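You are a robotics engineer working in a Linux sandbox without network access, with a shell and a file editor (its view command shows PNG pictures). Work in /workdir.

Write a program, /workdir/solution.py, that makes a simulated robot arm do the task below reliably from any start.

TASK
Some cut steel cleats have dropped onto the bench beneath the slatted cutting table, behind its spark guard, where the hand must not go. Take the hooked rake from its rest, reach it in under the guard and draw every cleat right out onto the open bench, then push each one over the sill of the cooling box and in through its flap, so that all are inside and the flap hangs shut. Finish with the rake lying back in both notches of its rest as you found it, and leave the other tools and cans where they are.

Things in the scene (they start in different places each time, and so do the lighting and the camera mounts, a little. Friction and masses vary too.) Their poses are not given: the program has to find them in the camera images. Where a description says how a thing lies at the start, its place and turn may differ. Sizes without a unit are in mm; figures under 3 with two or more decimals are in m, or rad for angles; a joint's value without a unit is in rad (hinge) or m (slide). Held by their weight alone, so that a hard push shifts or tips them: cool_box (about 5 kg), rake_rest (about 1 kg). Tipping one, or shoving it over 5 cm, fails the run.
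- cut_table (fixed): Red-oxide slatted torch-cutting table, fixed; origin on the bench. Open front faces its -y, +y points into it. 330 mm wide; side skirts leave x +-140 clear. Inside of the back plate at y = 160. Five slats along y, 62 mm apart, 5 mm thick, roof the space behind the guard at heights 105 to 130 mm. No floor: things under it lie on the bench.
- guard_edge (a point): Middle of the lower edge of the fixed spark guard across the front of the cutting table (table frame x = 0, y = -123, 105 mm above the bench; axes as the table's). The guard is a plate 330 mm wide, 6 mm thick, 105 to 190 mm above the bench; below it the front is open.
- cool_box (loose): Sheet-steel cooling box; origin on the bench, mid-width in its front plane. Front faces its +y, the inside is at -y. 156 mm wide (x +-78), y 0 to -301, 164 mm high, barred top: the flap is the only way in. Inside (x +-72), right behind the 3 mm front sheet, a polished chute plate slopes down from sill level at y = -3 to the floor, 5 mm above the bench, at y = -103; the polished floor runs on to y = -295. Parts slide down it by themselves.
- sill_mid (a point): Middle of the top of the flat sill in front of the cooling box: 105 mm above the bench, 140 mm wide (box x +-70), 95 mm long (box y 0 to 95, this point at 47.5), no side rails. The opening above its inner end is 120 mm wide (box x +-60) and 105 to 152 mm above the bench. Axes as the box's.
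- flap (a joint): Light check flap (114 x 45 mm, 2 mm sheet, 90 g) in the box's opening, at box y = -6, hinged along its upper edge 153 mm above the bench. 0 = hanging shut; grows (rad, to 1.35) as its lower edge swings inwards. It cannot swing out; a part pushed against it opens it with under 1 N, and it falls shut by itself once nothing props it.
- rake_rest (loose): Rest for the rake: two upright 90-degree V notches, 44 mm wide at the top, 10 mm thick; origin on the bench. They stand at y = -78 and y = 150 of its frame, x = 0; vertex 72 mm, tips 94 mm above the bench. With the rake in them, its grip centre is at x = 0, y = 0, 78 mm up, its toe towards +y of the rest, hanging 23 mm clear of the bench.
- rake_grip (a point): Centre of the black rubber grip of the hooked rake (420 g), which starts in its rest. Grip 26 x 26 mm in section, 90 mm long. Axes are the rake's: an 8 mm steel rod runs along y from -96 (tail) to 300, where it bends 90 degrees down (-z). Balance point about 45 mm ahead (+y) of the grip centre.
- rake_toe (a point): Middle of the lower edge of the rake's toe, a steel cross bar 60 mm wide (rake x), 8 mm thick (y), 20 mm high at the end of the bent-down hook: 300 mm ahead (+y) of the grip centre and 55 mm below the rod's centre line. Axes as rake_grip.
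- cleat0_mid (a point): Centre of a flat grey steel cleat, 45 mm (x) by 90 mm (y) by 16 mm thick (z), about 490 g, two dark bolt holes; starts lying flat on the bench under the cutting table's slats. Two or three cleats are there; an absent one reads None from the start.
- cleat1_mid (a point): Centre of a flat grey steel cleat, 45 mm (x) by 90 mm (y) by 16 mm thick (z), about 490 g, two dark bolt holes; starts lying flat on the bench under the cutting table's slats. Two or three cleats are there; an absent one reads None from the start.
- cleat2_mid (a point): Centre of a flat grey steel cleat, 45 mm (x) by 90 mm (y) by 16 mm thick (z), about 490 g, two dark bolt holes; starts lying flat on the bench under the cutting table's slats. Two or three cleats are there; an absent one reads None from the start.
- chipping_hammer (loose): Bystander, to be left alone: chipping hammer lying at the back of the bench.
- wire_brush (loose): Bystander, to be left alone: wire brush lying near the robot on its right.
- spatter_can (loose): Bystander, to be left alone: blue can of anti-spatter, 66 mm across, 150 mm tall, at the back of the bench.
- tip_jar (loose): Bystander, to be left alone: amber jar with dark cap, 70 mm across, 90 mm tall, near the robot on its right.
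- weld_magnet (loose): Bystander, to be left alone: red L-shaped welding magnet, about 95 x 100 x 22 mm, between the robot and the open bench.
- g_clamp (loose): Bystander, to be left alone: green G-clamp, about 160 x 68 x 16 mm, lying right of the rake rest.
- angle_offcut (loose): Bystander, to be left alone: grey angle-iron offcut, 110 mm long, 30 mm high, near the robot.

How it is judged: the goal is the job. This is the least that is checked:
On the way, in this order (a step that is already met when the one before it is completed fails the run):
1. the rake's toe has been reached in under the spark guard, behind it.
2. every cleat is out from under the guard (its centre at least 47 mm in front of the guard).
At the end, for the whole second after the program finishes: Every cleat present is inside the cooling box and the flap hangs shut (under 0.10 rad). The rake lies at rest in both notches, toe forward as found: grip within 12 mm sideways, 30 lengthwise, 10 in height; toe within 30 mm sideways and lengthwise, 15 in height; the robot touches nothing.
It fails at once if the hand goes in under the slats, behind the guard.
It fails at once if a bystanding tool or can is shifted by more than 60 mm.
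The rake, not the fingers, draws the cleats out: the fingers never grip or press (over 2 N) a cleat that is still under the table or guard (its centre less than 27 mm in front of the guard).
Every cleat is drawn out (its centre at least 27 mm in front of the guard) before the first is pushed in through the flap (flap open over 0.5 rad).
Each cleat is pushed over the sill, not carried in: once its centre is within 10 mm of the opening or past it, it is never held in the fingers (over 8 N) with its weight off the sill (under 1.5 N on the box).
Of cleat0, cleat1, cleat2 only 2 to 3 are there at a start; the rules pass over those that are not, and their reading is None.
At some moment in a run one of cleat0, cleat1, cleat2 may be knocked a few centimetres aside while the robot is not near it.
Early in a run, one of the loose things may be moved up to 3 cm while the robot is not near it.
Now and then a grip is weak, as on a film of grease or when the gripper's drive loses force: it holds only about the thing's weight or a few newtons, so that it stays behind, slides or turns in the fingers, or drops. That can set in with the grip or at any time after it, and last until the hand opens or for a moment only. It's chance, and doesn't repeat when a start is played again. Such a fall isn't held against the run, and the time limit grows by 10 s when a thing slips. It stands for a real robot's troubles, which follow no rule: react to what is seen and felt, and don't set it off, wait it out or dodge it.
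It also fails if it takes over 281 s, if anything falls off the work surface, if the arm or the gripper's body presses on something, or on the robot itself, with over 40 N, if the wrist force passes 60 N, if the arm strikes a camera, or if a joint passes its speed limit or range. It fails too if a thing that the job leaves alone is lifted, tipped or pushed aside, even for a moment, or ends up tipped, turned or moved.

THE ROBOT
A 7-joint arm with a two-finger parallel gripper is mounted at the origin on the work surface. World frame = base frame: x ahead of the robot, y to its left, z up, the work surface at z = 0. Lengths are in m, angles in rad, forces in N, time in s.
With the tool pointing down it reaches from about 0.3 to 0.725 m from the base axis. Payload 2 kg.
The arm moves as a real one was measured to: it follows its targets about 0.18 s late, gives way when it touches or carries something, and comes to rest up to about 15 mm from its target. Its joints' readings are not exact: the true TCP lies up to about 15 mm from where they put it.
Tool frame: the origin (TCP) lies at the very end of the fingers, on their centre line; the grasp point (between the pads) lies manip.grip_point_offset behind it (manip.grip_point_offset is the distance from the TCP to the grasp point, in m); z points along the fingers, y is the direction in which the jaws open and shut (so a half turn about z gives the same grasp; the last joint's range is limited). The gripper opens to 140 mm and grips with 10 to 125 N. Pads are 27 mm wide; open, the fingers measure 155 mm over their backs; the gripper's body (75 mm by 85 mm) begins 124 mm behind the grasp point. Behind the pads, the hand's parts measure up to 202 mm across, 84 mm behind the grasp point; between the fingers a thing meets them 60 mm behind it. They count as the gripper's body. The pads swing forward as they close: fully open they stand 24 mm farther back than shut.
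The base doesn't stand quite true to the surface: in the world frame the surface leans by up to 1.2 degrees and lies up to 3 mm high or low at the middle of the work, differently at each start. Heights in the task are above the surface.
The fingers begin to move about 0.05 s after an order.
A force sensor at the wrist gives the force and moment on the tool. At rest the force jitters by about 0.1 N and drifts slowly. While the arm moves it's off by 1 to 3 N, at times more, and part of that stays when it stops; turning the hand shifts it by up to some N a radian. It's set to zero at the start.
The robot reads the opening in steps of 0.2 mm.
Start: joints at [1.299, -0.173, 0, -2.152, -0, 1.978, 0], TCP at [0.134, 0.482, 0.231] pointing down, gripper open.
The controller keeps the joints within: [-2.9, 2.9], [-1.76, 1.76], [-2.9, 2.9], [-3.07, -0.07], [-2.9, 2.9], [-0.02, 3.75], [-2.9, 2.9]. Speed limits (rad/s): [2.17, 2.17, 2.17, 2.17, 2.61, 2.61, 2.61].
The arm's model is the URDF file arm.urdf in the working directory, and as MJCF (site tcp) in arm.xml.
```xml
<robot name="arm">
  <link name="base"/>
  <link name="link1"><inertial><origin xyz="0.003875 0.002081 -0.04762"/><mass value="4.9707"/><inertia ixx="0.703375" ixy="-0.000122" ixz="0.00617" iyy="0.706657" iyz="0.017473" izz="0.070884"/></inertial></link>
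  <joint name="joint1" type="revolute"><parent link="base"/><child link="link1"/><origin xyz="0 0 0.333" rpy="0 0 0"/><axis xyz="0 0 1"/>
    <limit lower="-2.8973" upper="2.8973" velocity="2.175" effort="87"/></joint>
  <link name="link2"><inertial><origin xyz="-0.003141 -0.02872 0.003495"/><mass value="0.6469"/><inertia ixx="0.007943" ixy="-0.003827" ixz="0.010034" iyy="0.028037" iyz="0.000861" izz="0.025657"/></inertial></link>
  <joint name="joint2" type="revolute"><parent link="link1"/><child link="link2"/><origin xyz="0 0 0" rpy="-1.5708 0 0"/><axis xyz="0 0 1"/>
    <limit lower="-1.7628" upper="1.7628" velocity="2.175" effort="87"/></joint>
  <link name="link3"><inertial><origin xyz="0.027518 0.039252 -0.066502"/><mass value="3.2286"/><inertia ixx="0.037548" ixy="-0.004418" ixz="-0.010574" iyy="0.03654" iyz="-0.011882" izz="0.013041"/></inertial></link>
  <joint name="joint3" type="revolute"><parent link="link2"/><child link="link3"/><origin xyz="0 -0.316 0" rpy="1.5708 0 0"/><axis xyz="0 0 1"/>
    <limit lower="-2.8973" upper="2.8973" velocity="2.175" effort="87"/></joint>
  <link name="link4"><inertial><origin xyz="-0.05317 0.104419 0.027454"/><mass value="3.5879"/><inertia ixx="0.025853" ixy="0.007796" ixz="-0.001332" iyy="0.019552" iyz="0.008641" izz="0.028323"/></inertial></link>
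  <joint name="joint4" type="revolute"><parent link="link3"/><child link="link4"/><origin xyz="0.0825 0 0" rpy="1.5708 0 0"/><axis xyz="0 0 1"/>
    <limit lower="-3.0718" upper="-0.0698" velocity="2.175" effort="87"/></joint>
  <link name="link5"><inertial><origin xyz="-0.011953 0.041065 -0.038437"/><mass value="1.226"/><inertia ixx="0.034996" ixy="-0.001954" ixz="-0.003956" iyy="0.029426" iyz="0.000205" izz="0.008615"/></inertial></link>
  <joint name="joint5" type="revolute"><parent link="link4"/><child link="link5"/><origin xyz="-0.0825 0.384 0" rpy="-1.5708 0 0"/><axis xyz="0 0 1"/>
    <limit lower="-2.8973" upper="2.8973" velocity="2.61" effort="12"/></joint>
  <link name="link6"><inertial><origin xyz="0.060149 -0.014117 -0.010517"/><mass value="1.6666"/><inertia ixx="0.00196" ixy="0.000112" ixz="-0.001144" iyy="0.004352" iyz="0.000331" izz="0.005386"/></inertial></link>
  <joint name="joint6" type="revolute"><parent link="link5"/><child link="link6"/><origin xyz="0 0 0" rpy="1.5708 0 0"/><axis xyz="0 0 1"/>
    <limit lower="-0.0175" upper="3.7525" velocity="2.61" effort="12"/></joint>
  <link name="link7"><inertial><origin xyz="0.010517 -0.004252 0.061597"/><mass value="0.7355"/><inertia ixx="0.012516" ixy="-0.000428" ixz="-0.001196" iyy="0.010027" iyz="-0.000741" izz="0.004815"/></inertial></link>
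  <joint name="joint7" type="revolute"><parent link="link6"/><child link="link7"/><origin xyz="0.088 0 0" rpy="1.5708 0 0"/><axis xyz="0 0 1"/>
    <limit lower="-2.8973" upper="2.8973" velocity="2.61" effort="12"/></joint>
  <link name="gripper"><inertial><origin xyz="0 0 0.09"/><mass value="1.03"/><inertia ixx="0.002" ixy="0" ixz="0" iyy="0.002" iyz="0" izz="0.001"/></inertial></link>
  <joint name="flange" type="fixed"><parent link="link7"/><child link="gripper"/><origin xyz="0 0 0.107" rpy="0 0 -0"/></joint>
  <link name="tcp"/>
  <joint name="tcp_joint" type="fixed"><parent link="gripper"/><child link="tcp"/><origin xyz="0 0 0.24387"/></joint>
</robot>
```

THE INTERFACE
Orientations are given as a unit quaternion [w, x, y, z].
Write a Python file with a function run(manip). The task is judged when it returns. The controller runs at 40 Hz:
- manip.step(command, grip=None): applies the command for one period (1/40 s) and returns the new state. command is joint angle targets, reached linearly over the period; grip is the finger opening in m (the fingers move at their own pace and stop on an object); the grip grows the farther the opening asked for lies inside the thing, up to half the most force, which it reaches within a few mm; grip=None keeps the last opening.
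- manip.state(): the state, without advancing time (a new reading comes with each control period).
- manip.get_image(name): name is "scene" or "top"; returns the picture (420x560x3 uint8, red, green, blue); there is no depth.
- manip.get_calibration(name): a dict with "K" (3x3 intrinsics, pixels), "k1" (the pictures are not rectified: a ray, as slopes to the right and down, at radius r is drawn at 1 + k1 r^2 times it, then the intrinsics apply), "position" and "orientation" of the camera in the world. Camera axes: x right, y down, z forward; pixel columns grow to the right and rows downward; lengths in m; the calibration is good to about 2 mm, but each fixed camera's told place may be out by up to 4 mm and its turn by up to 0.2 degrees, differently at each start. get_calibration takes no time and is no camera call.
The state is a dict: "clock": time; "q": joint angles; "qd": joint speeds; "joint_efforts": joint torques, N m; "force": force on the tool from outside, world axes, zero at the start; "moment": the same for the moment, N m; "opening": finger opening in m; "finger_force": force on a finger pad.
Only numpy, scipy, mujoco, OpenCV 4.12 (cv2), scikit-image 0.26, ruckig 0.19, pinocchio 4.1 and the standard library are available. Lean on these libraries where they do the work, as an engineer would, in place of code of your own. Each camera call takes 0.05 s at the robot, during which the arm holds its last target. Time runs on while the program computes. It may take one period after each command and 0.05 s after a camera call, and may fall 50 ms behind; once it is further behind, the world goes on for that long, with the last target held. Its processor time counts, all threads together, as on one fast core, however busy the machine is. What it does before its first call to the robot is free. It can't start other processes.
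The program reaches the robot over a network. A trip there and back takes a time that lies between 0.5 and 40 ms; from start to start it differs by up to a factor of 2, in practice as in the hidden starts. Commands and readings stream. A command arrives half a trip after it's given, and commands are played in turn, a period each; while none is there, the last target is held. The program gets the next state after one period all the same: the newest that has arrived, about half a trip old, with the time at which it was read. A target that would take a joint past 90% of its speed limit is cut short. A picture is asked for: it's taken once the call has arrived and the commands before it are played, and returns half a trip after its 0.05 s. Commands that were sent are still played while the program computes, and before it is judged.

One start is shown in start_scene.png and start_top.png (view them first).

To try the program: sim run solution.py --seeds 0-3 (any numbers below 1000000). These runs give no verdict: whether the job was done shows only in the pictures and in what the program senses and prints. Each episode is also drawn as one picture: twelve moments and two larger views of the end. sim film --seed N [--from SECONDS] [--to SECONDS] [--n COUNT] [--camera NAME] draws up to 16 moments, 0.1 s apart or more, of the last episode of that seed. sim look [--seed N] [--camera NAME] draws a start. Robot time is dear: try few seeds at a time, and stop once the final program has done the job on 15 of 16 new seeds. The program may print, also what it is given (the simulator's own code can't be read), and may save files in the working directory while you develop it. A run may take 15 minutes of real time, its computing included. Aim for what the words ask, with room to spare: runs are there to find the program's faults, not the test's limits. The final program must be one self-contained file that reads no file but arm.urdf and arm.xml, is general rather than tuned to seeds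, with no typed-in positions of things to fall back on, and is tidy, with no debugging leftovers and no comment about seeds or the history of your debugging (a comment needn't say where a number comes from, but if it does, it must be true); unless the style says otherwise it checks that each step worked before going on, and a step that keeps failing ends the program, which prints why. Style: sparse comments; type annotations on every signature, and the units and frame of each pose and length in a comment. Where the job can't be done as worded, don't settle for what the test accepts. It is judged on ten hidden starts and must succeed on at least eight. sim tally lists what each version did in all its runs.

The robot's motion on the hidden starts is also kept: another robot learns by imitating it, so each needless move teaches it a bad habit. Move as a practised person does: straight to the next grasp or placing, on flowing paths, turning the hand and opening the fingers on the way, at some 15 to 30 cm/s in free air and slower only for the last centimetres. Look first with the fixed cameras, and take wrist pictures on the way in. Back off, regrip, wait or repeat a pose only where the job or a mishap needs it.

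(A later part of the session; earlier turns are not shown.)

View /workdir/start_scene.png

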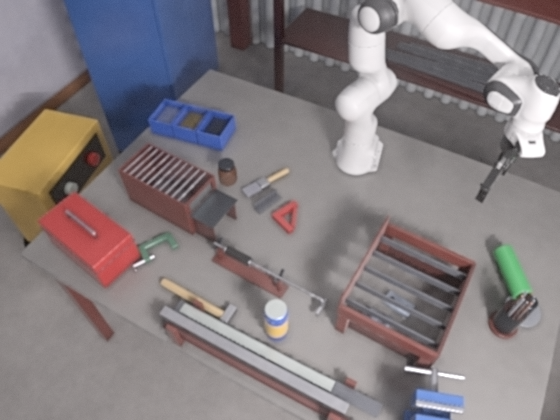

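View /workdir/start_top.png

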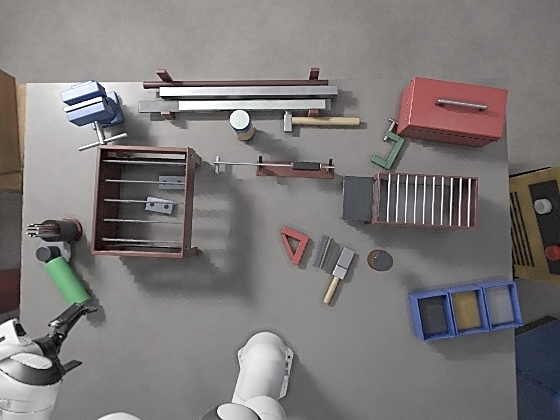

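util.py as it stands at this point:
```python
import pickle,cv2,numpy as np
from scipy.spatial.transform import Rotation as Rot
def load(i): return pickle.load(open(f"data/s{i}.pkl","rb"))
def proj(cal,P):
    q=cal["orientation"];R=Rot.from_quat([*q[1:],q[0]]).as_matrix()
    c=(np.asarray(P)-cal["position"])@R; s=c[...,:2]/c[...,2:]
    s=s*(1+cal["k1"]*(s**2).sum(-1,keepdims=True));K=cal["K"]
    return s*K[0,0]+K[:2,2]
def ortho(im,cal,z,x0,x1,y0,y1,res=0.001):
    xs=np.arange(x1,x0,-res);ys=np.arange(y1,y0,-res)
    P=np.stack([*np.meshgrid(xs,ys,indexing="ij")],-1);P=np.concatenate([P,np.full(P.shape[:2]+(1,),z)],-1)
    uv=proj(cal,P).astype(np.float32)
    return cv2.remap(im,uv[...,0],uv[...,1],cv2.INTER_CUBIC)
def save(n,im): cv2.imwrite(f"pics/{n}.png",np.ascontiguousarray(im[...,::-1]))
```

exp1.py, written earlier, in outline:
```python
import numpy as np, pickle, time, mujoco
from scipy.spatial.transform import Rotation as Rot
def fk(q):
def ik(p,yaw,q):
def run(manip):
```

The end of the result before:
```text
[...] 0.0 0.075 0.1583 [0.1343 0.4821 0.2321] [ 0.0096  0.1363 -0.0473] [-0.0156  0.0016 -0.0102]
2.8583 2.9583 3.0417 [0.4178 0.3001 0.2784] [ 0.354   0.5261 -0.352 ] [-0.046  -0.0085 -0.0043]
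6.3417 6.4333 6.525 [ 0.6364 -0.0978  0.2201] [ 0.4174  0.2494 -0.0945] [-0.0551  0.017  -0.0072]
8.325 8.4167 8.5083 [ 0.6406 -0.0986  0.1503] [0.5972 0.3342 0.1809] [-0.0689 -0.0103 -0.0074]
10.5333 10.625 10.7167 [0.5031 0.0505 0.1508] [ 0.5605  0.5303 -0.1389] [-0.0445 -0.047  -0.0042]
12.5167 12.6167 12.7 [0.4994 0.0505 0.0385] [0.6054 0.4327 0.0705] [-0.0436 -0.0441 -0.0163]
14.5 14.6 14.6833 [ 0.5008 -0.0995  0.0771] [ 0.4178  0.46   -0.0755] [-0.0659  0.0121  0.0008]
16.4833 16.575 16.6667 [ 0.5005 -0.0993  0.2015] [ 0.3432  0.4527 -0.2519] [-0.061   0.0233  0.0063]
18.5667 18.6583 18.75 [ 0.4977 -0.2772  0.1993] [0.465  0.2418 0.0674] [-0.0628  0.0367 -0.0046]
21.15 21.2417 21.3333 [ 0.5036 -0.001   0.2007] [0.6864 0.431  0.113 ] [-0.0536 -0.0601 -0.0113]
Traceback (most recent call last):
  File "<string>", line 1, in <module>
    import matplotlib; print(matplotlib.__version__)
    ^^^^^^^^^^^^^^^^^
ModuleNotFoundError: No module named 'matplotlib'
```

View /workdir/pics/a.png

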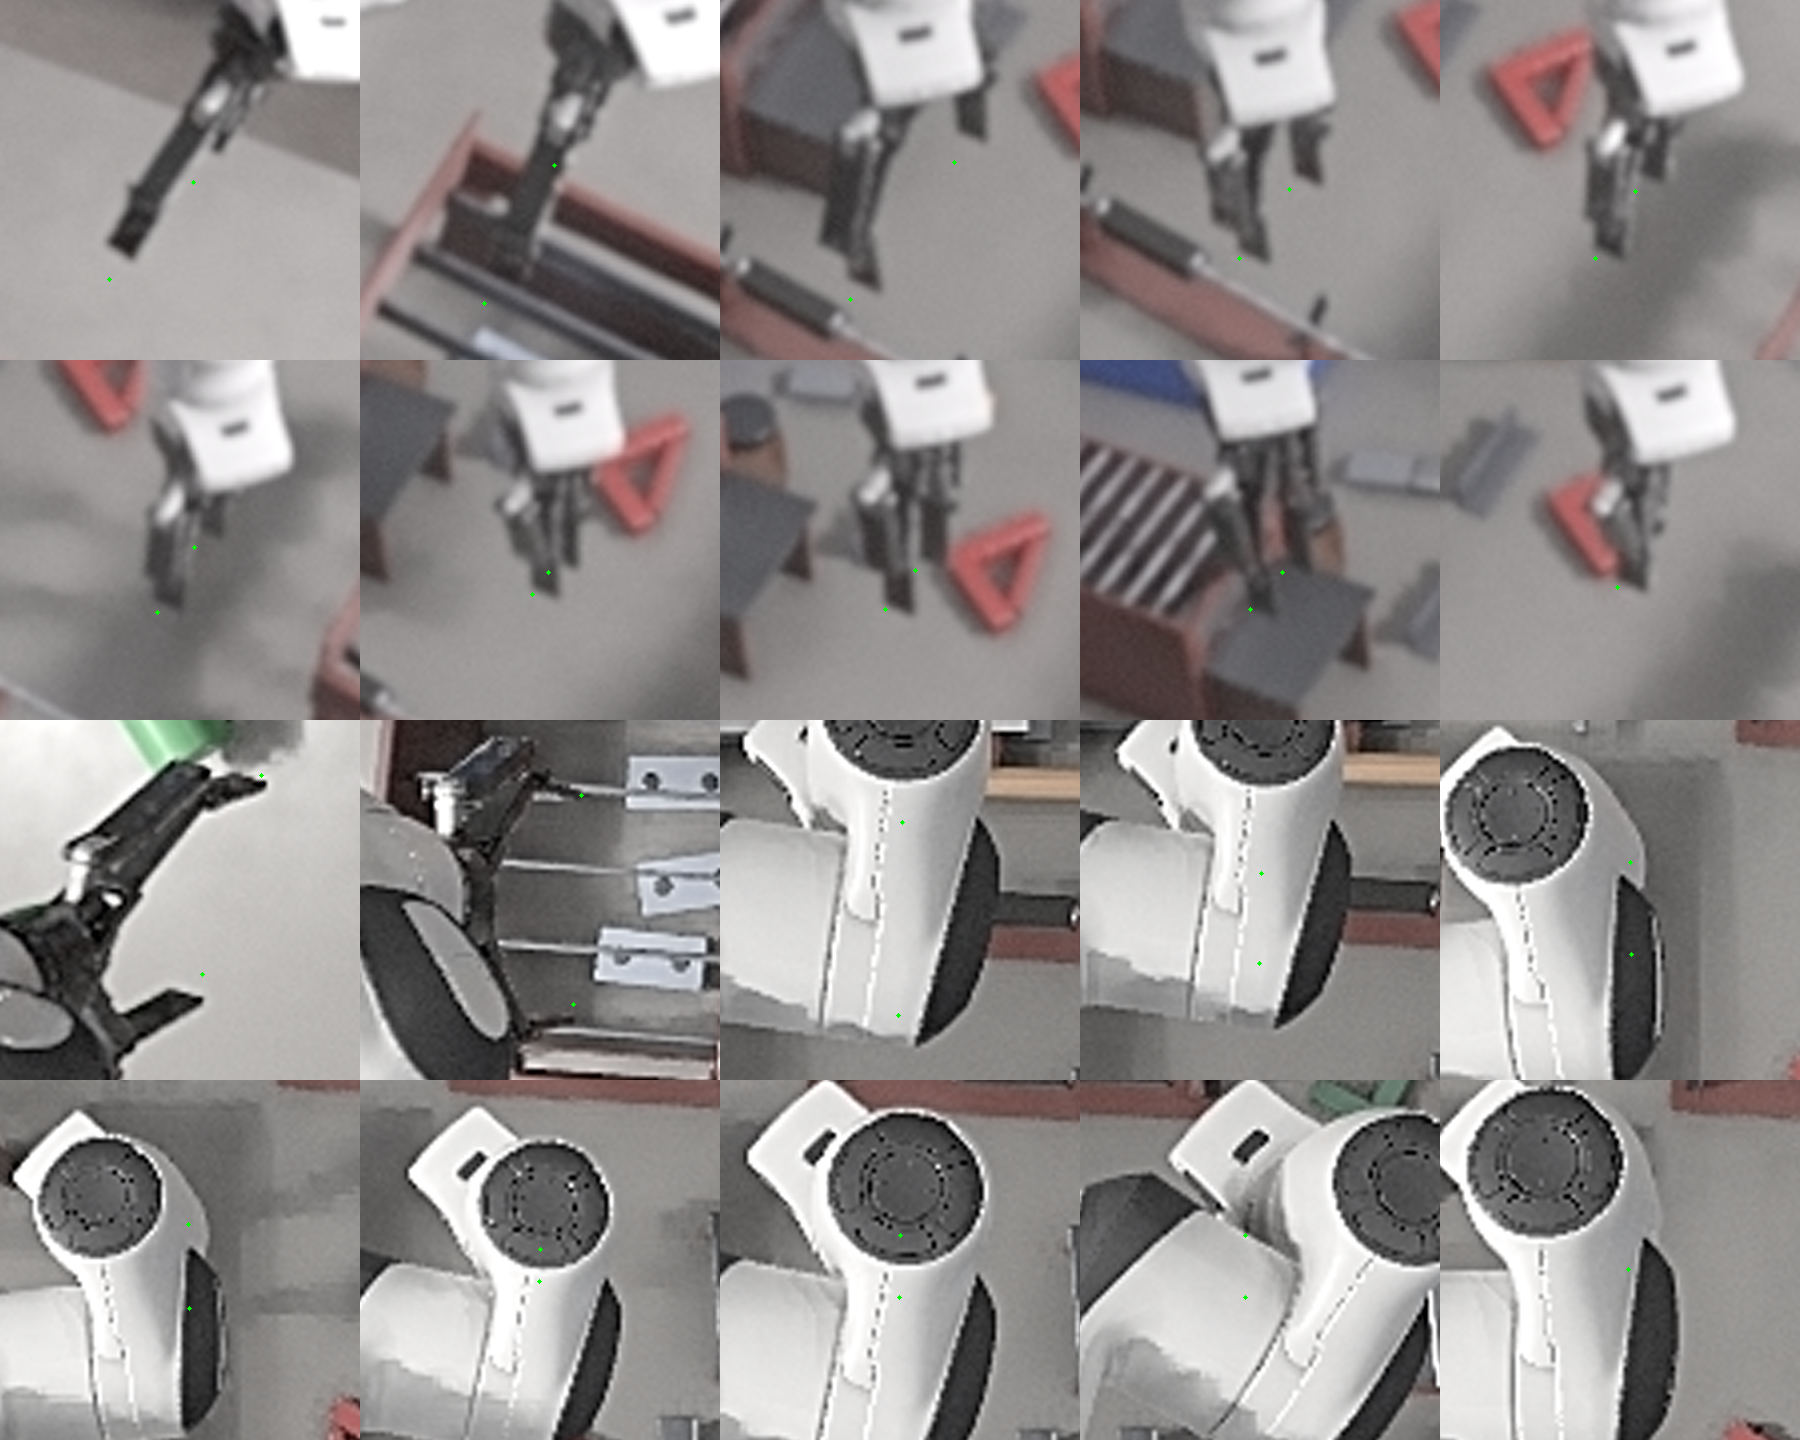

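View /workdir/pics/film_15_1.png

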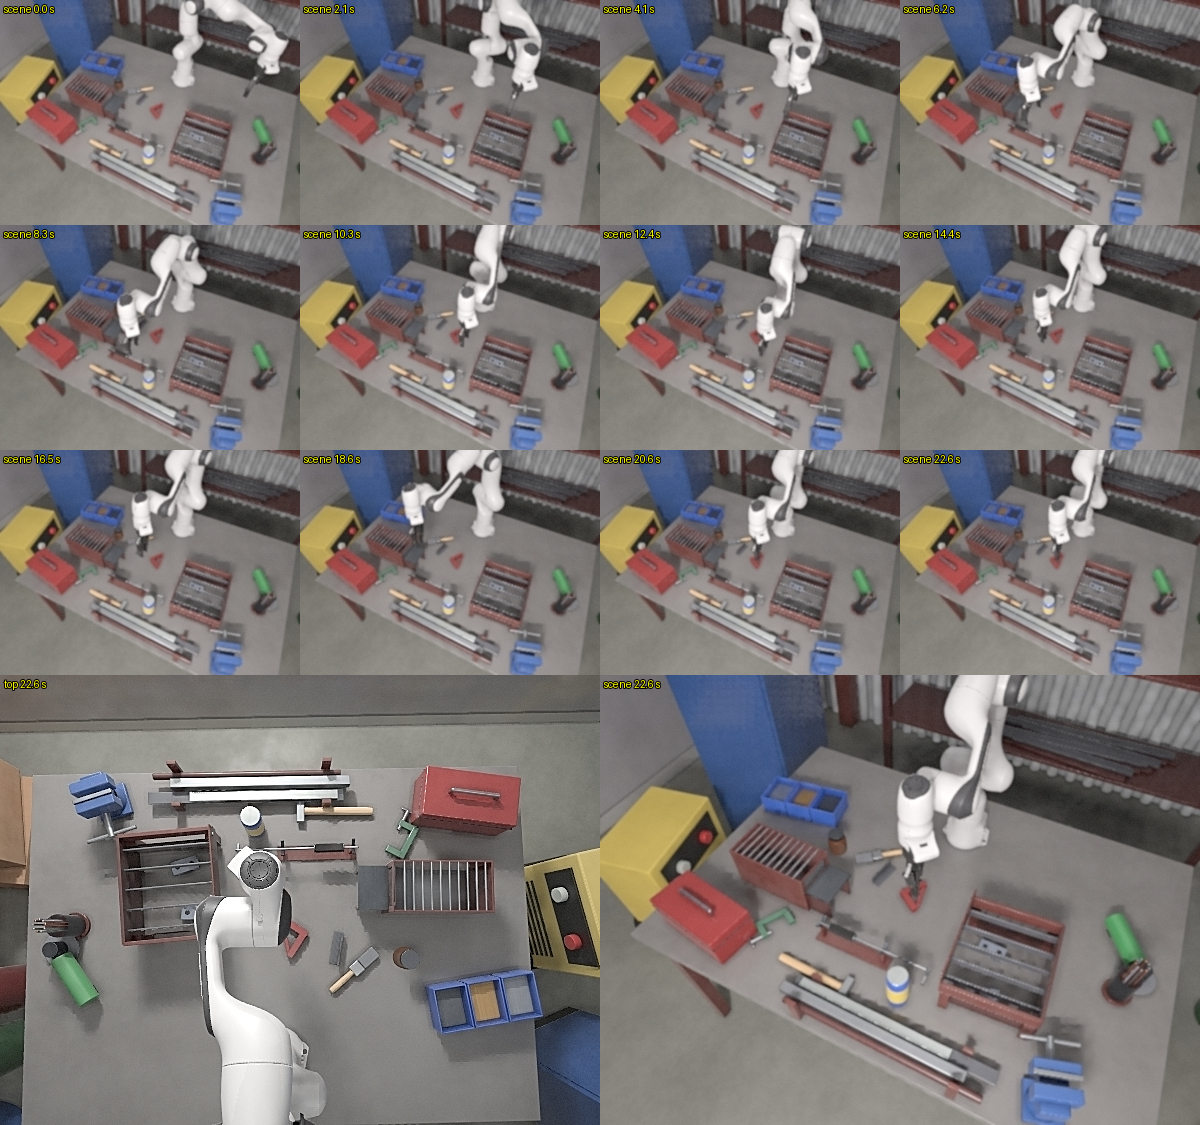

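```bash
cd /workdir; cat > ident.py <<'E'
from util import *
from exp1 import fk,m,d
import mujoco
from scipy.optimize import least_squares
from scipy.ndimage import gaussian_filter1d as gf
np.set_printoptions(precision=3,suppress=True,linewidth=200)
for k in (0,1):
    e=pickle.load(open(f"data/e{k}.pkl","rb"));L=e["log"]
    t=np.array([s["clock"] for _,_,s in L]);qc=np.array([q for q,_,_ in L]);q=np.array([s["q"] for _,_,s in L]);qd=np.array([s["qd"] for _,_,s in L]);tau=np.array([s["joint_efforts"] for _,_,s in L])
    qdd=np.gradient(gf(qd,1,axis=0),0.025,axis=0)
    B=[];MM=[];JJ=[]
    for i in range(len(t)):
        d.qpos[:]=q[i];d.qvel[:]=qd[i];mujoco.mj_forward(m,d);B.append(d.qfrc_bias.copy());M=np.zeros((7,7));
        for j in range(7): mujoco.mj_mulM(m,d,M[j],np.eye(7)[j])
        MM.append(M@qdd[i]);p,R,J=fk(q[i]);JJ.append((J,R))
    B=np.array(B);MM=np.array(MM)
    for i in range(20,260,16): print(t[i],(tau-B)[i],(tau-B-MM)[i],qd[i])
    for off in (0.0,0.244,):
      for dl in (1,2,2.5,3,4):
        qcd=np.array([np.interp(np.arange(len(t))-dl,np.arange(len(t)),qc[:,j]) for j in range(7)]).T
        A=[];b=[]
        for i in range(len(t)):
            J,R=JJ[i];J=J.copy();J[:3]+=np.cross(J[3:].T,-off*R[:,2]).T
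            er=qcd[i]-q[i];v=qd[i]
            a=np.c_[np.diag(er),J[:3].T@J[:3]@er,J[3:].T@J[3:]@er,-np.diag(v),-J[:3].T@J[:3]@v,-J[3:].T@J[3:]@v,-np.diag(np.tanh(v/0.01)),np.eye(7)]
            w=np.abs(v)>0.02
            A.append(a[w]);b.append(MM[i][w])
        A=np.vstack(A);b=np.concatenate(b)
        A2=[];b2=[]
        for i in range(len(t)):
            J,R=JJ[i];J=J.copy();J[:3]+=np.cross(J[3:].T,-off*R[:,2]).T
            er=qcd[i]-q[i];v=qd[i]
            A2.append(np.c_[np.diag(er),J[:3].T@J[:3]@er,J[3:].T@J[3:]@er,-np.diag(v),-J[:3].T@J[:3]@v,-J[3:].T@J[3:]@v,np.eye(7)]);b2.append((tau-B)[i])
        A2=np.vstack(A2);b2=np.concatenate(b2);x=np.linalg.lstsq(A2,b2,rcond=None)[0];print(off,dl,np.std(A2@x-b2),x.round(1))
E
python ident.py
```

```text
0.675 [-2.351 -2.176 -1.965 -0.497 -0.417 -0.69  -0.608] [-0.371 -1.423 -0.112 -0.815 -0.327 -0.648 -0.542] [-0.261 -0.029 -0.005  0.001  0.001 -0.023 -0.329]
1.075 [-0.917 -0.946 -0.79  -0.548 -0.463 -0.489 -0.548] [-0.247 -1.429 -0.178 -0.363 -0.42  -0.512 -0.524] [-0.734 -0.118 -0.036 -0.001  0.001 -0.1   -1.012]
1.475 [ 1.01   1.786  0.943  0.997 -0.264 -0.59  -0.497] [-0.48   1.    -0.462  1.    -0.359 -0.623 -0.543] [-0.585  0.056 -0.001  0.202  0.001 -0.099 -0.828]
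1.875 [ 0.52   0.364  1.651  0.724 -0.041 -0.534 -0.515] [-0.756  0.753  0.448  0.941 -0.115 -0.493 -0.554] [-0.085  0.108 -0.     0.116 -0.    -0.031 -0.161]
2.275 [-0.615  0.592  0.501  0.925 -0.238 -0.696 -0.459] [-0.51   0.568  0.619  0.951 -0.231 -0.698 -0.459] [ 0.     0.     0.006  0.007  0.    -0.006 -0.001]
2.675 [-0.653  0.728  0.52   1.058 -0.106 -0.527 -0.472] [-0.654  0.694  0.519  1.073 -0.106 -0.525 -0.472] [-0.001 -0.001  0.001  0.     0.    -0.     0.   ]
3.2333 [-0.83   0.687  0.398  1.067 -0.078 -0.577 -0.566] [-0.677  0.691  0.544  1.06  -0.068 -0.579 -0.562] [-0.001  0.     0.    -0.    -0.001  0.001 -0.004]
3.6333 [-2.012  1.005 -1.029 -0.492 -0.363 -0.462 -0.644] [-0.645  0.765  0.254 -0.398 -0.274 -0.452 -0.616] [-0.264  0.011 -0.    -0.     0.    -0.001 -0.254]
4.0333 [-1.414  1.547 -1.113 -0.786 -0.47   0.421 -0.538] [-0.614  0.795 -0.363 -0.538 -0.411  0.336 -0.521] [-0.613  0.094 -0.002 -0.     0.001  0.072 -0.601]
4.4333 [-0.201  1.533 -0.165  1.555 -0.336  0.449 -0.52 ] [-0.881  1.08  -0.785  1.084 -0.389  0.384 -0.536] [-0.626  0.357 -0.004  0.287  0.     0.081 -0.628]
4.8333 [ 0.29   0.412  0.712  1.202 -0.178 -0.067 -0.382] [-1.223  0.977 -0.584  1.062 -0.253 -0.07  -0.407] [-0.356  0.448 -0.002  0.475  0.     0.    -0.366]
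5.2333 [-0.15   0.079  0.888  1.185 -0.122 -0.612 -0.59 ] [-1.368  1.188 -0.088  1.108 -0.177 -0.58  -0.606] [-0.075  0.174  0.001  0.223 -0.    -0.056 -0.087]
5.6333 [-1.198  1.312  0.063  1.084 -0.154 -0.561 -0.485] [-1.113  1.194  0.138  1.179 -0.146 -0.555 -0.485] [-0.     0.     0.005  0.015  0.001 -0.012  0.   ]
6.0333 [-1.104  1.18   0.129  1.195 -0.142 -0.483 -0.627] [-1.112  1.177  0.122  1.199 -0.142 -0.481 -0.627] [ 0.    -0.001  0.     0.    -0.    -0.001 -0.   ]
6.5917 [-1.225  1.306  0.185  1.03  -0.138 -0.544 -0.592] [-1.22   1.227  0.189  1.073 -0.137 -0.54  -0.591] [-0.     0.     0.001  0.    -0.    -0.001  0.001]
0.0 1 0.31013088302980013 [  33.7   40.7   63.4   19.3 -405.1   24.6   13.   170.3    7.     7.2    7.3    0.     5.3 -261.1    3.9    2.4   20.8   -0.1   -0.3    0.    -0.4   -0.     0.    -0.     0.1]
0.0 2 0.2772012195161904 [  40.2   45.8   62.    21.  -432.4   29.4   15.1  219.9    7.2    7.5    7.7   -0.3    5.8 -250.1    4.4    2.5   24.4   -0.    -0.3    0.    -0.3   -0.     0.    -0.     0.1]
0.0 2.5 0.268195190870952 [  43.2   48.5   61.    21.4 -450.4   32.    15.8  250.     7.5    7.4    7.9   -0.7    6.  -241.4    4.6    2.4   26.     0.    -0.3    0.    -0.3   -0.     0.     0.     0.2]
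0.0 3 0.26734173332402805 [  46.3   51.3   59.7   21.4 -466.1   34.8   16.4  286.1    7.8    7.2    8.    -1.6    6.2 -227.7    4.8    2.3   27.8    0.1   -0.3    0.    -0.3   -0.     0.1    0.     0.2]
0.0 4 0.30306518342215916 [  49.8   56.8   57.2   19.9 -490.5   40.5   16.7  363.6    8.4    6.3    7.9   -4.     6.1 -187.4    4.9    2.    29.4    0.1   -0.2    0.    -0.3   -0.     0.1    0.1    0.2]
0.244 1 0.22899109123810815 [  25.2   26.8   59.3   23.7 -290.9   18.1   10.4  215.7   11.     5.9    5.8    6.5    5.9    1.6    2.4    2.    26.3    1.    -0.4    0.    -0.3   -0.    -0.    -0.1    0.1]
0.244 2 0.1647568560948247 [  31.7   28.6   56.    25.8 -194.6   21.    11.2  278.5   12.1    6.3    6.1    5.8    6.4    2.6    2.5    1.9   30.8    1.3   -0.3    0.    -0.3   -0.    -0.    -0.     0.1]
0.244 2.5 0.13592273459894222 [  35.2   29.2   53.8   26.3 -137.4   22.4   11.2  317.    13.     6.3    6.1    5.2    6.5    2.9    2.6    1.8   32.9    1.5   -0.3    0.    -0.3   -0.    -0.    -0.     0.1]
0.244 3 0.11434406880119675 [ 39.4  29.5  50.9  26.3 -66.9  23.9  10.8 364.4  14.1   6.4   6.2   4.1   6.5   3.5   2.6   1.7  35.3   1.7  -0.3   0.   -0.3  -0.    0.   -0.    0.2]
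0.244 4 0.14755494777825634 [ 47.1  29.7  44.2  24.6  90.8  26.8   8.7 472.1  16.8   6.    6.3   1.    6.2   6.6   2.4   1.2  38.1   2.1  -0.2   0.   -0.3  -0.    0.   -0.    0.1]
0.6833 [-2.583 -1.671 -2.471 -0.395 -0.472 -0.591 -0.686] [-0.639 -0.983 -0.653 -0.699 -0.383 -0.563 -0.619] [-0.237 -0.023 -0.002 -0.     0.001 -0.013 -0.292]
1.0833 [-1.09  -0.548 -1.11  -0.544 -0.5   -0.597 -0.584] [-0.32  -0.939 -0.403 -0.399 -0.453 -0.618 -0.557] [-0.723 -0.123 -0.036 -0.     0.001 -0.105 -0.998]
1.4833 [ 0.824  2.164  0.8    1.194 -0.356 -0.399 -0.423] [-0.627  1.507 -0.571  1.101 -0.45  -0.439 -0.467] [-0.605  0.045 -0.001  0.192  0.001 -0.098 -0.852]
1.8833 [ 0.559  0.944  1.609  0.912 -0.033 -0.522 -0.54 ] [-0.785  1.28   0.344  1.165 -0.11  -0.476 -0.582] [-0.102  0.116  0.001  0.128  0.001 -0.034 -0.184]
2.2833 [-0.693  1.261  0.549  1.041 -0.199 -0.496 -0.606] [-0.585  1.212  0.671  1.088 -0.192 -0.494 -0.606] [-0.     0.     0.007  0.007 -0.    -0.008 -0.   ]
2.6833 [-0.616  1.325  0.591  1.17  -0.154 -0.583 -0.512] [-0.625  1.332  0.584  1.166 -0.155 -0.582 -0.511] [-0.     0.    -0.    -0.    -0.    -0.001 -0.   ]
3.2667 [-0.833  1.168  0.423  1.016 -0.007 -0.548 -0.536] [-0.754  1.153  0.495  1.02  -0.002 -0.548 -0.533] [-0.001 -0.     0.001  0.     0.    -0.    -0.003]
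3.6667 [-1.979  1.557 -0.904 -0.347 -0.281 -0.418 -0.468] [-0.603  1.321  0.39  -0.251 -0.19  -0.407 -0.44 ] [-0.247  0.008 -0.002 -0.     0.    -0.    -0.238]
4.0667 [-1.27   2.051 -1.088 -0.762 -0.493  0.474 -0.534] [-0.441  1.319 -0.315 -0.517 -0.433  0.387 -0.516] [-0.605  0.088 -0.003  0.001  0.     0.058 -0.591]
4.4667 [ 0.094  1.952  0.153  1.659 -0.386  0.509 -0.544] [-0.534  1.448 -0.42   1.188 -0.436  0.444 -0.559] [-0.633  0.344 -0.003  0.266 -0.     0.088 -0.635]
4.8667 [ 0.816  1.125  1.158  1.335 -0.171  0.079 -0.538] [-0.659  1.659 -0.108  1.178 -0.245  0.069 -0.562] [-0.369  0.454 -0.002  0.477  0.    -0.001 -0.379]
5.2667 [ 0.483  0.43   1.382  1.233  0.021 -0.528 -0.528] [-0.764  1.572  0.381  1.136 -0.036 -0.496 -0.544] [-0.085  0.188 -0.     0.237 -0.    -0.057 -0.097]
5.6667 [-0.604  1.679  0.518  1.164 -0.07  -0.471 -0.503] [-0.532  1.606  0.584  1.245 -0.062 -0.467 -0.503] [-0.     0.     0.006  0.016  0.    -0.014 -0.   ]
6.0667 [-0.56   1.656  0.64   1.183 -0.102 -0.352 -0.478] [-0.578  1.657  0.626  1.186 -0.103 -0.351 -0.478] [ 0.     0.     0.001 -0.     0.    -0.001  0.   ]
6.65 [-0.579  1.646  0.643  1.196 -0.019 -0.421 -0.522] [-0.589  1.573  0.633  1.245 -0.018 -0.413 -0.523] [ 0.     0.    -0.001  0.002  0.001 -0.    -0.   ]
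0.0 1 0.3364202352568681 [  32.    37.7   60.1   17.1 2403.7   21.9   10.4  153.5    8.5    7.1    7.    -3.9    4.6 -225.4    3.6    2.    19.9    1.    -0.     0.4   -0.1    0.1    0.1   -0.     0.1]
0.0 2 0.30328187615380153 [  38.4   42.5   58.5   19.2 2283.2   26.1   12.3  194.6    9.     7.5    7.5   -4.     5.4 -217.7    4.1    2.2   23.2    1.1    0.     0.4   -0.     0.1    0.1    0.     0.1]
0.0 2.5 0.2909289138035097 [  41.7   45.    57.3   20.  2198.5   28.4   13.1  220.1    9.3    7.6    7.6   -4.2    5.6 -211.8    4.3    2.2   24.9    1.1    0.     0.4   -0.     0.1    0.1    0.     0.1]
0.0 3 0.28324429794590106 [  45.1   47.6   55.9   20.6 2066.3   30.9   13.7  251.3    9.7    7.5    7.8   -4.8    5.9 -202.8    4.6    2.1   26.9    1.2    0.1    0.4   -0.     0.1    0.1    0.     0.2]
0.0 4 0.29565833235914707 [  50.8   52.9   52.5   20.4 1690.7   36.3   14.1  324.    10.8    7.     7.9   -6.6    6.1 -176.9    4.9    1.9   29.9    1.3    0.1    0.4   -0.     0.1    0.1    0.1    0.2]
0.244 1 0.2576953146018812 [ 23.5  24.9  57.3  21.5 484.6  16.1   8.1 195.2  12.5   5.8   5.5   4.1   5.4  -7.8   2.2   1.7  24.9   2.1  -0.1   0.4  -0.    0.1   0.   -0.    0.1]
0.244 2 0.2020580234432463 [ 29.4  26.9  54.3  24.1 357.3  18.6   9.  246.8  13.6   6.2   5.8   3.7   6.1  -8.2   2.4   1.7  29.    2.3  -0.    0.4  -0.    0.1   0.   -0.    0.1]
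0.244 2.5 0.17541975121348807 [ 32.8  27.6  52.3  25.1 284.1  19.9   9.2 278.7  14.4   6.4   6.    3.3   6.3  -8.9   2.4   1.6  31.1   2.5  -0.    0.4   0.    0.1   0.   -0.    0.1]
0.244 3 0.15112123454597778 [ 36.8  28.2  49.7  25.8 192.5  21.2   9.  318.2  15.5   6.5   6.1   2.6   6.5  -9.9   2.5   1.5  33.6   2.7   0.    0.4   0.    0.1   0.   -0.    0.1]
0.244 4 0.14549590678898858 [ 45.2  28.6  43.   25.8 -21.6  23.9   7.3 412.9  18.2   6.4   6.2   0.2   6.5 -12.5   2.4   1.1  37.5   3.1   0.1   0.4   0.    0.1   0.    0.    0.2]
```

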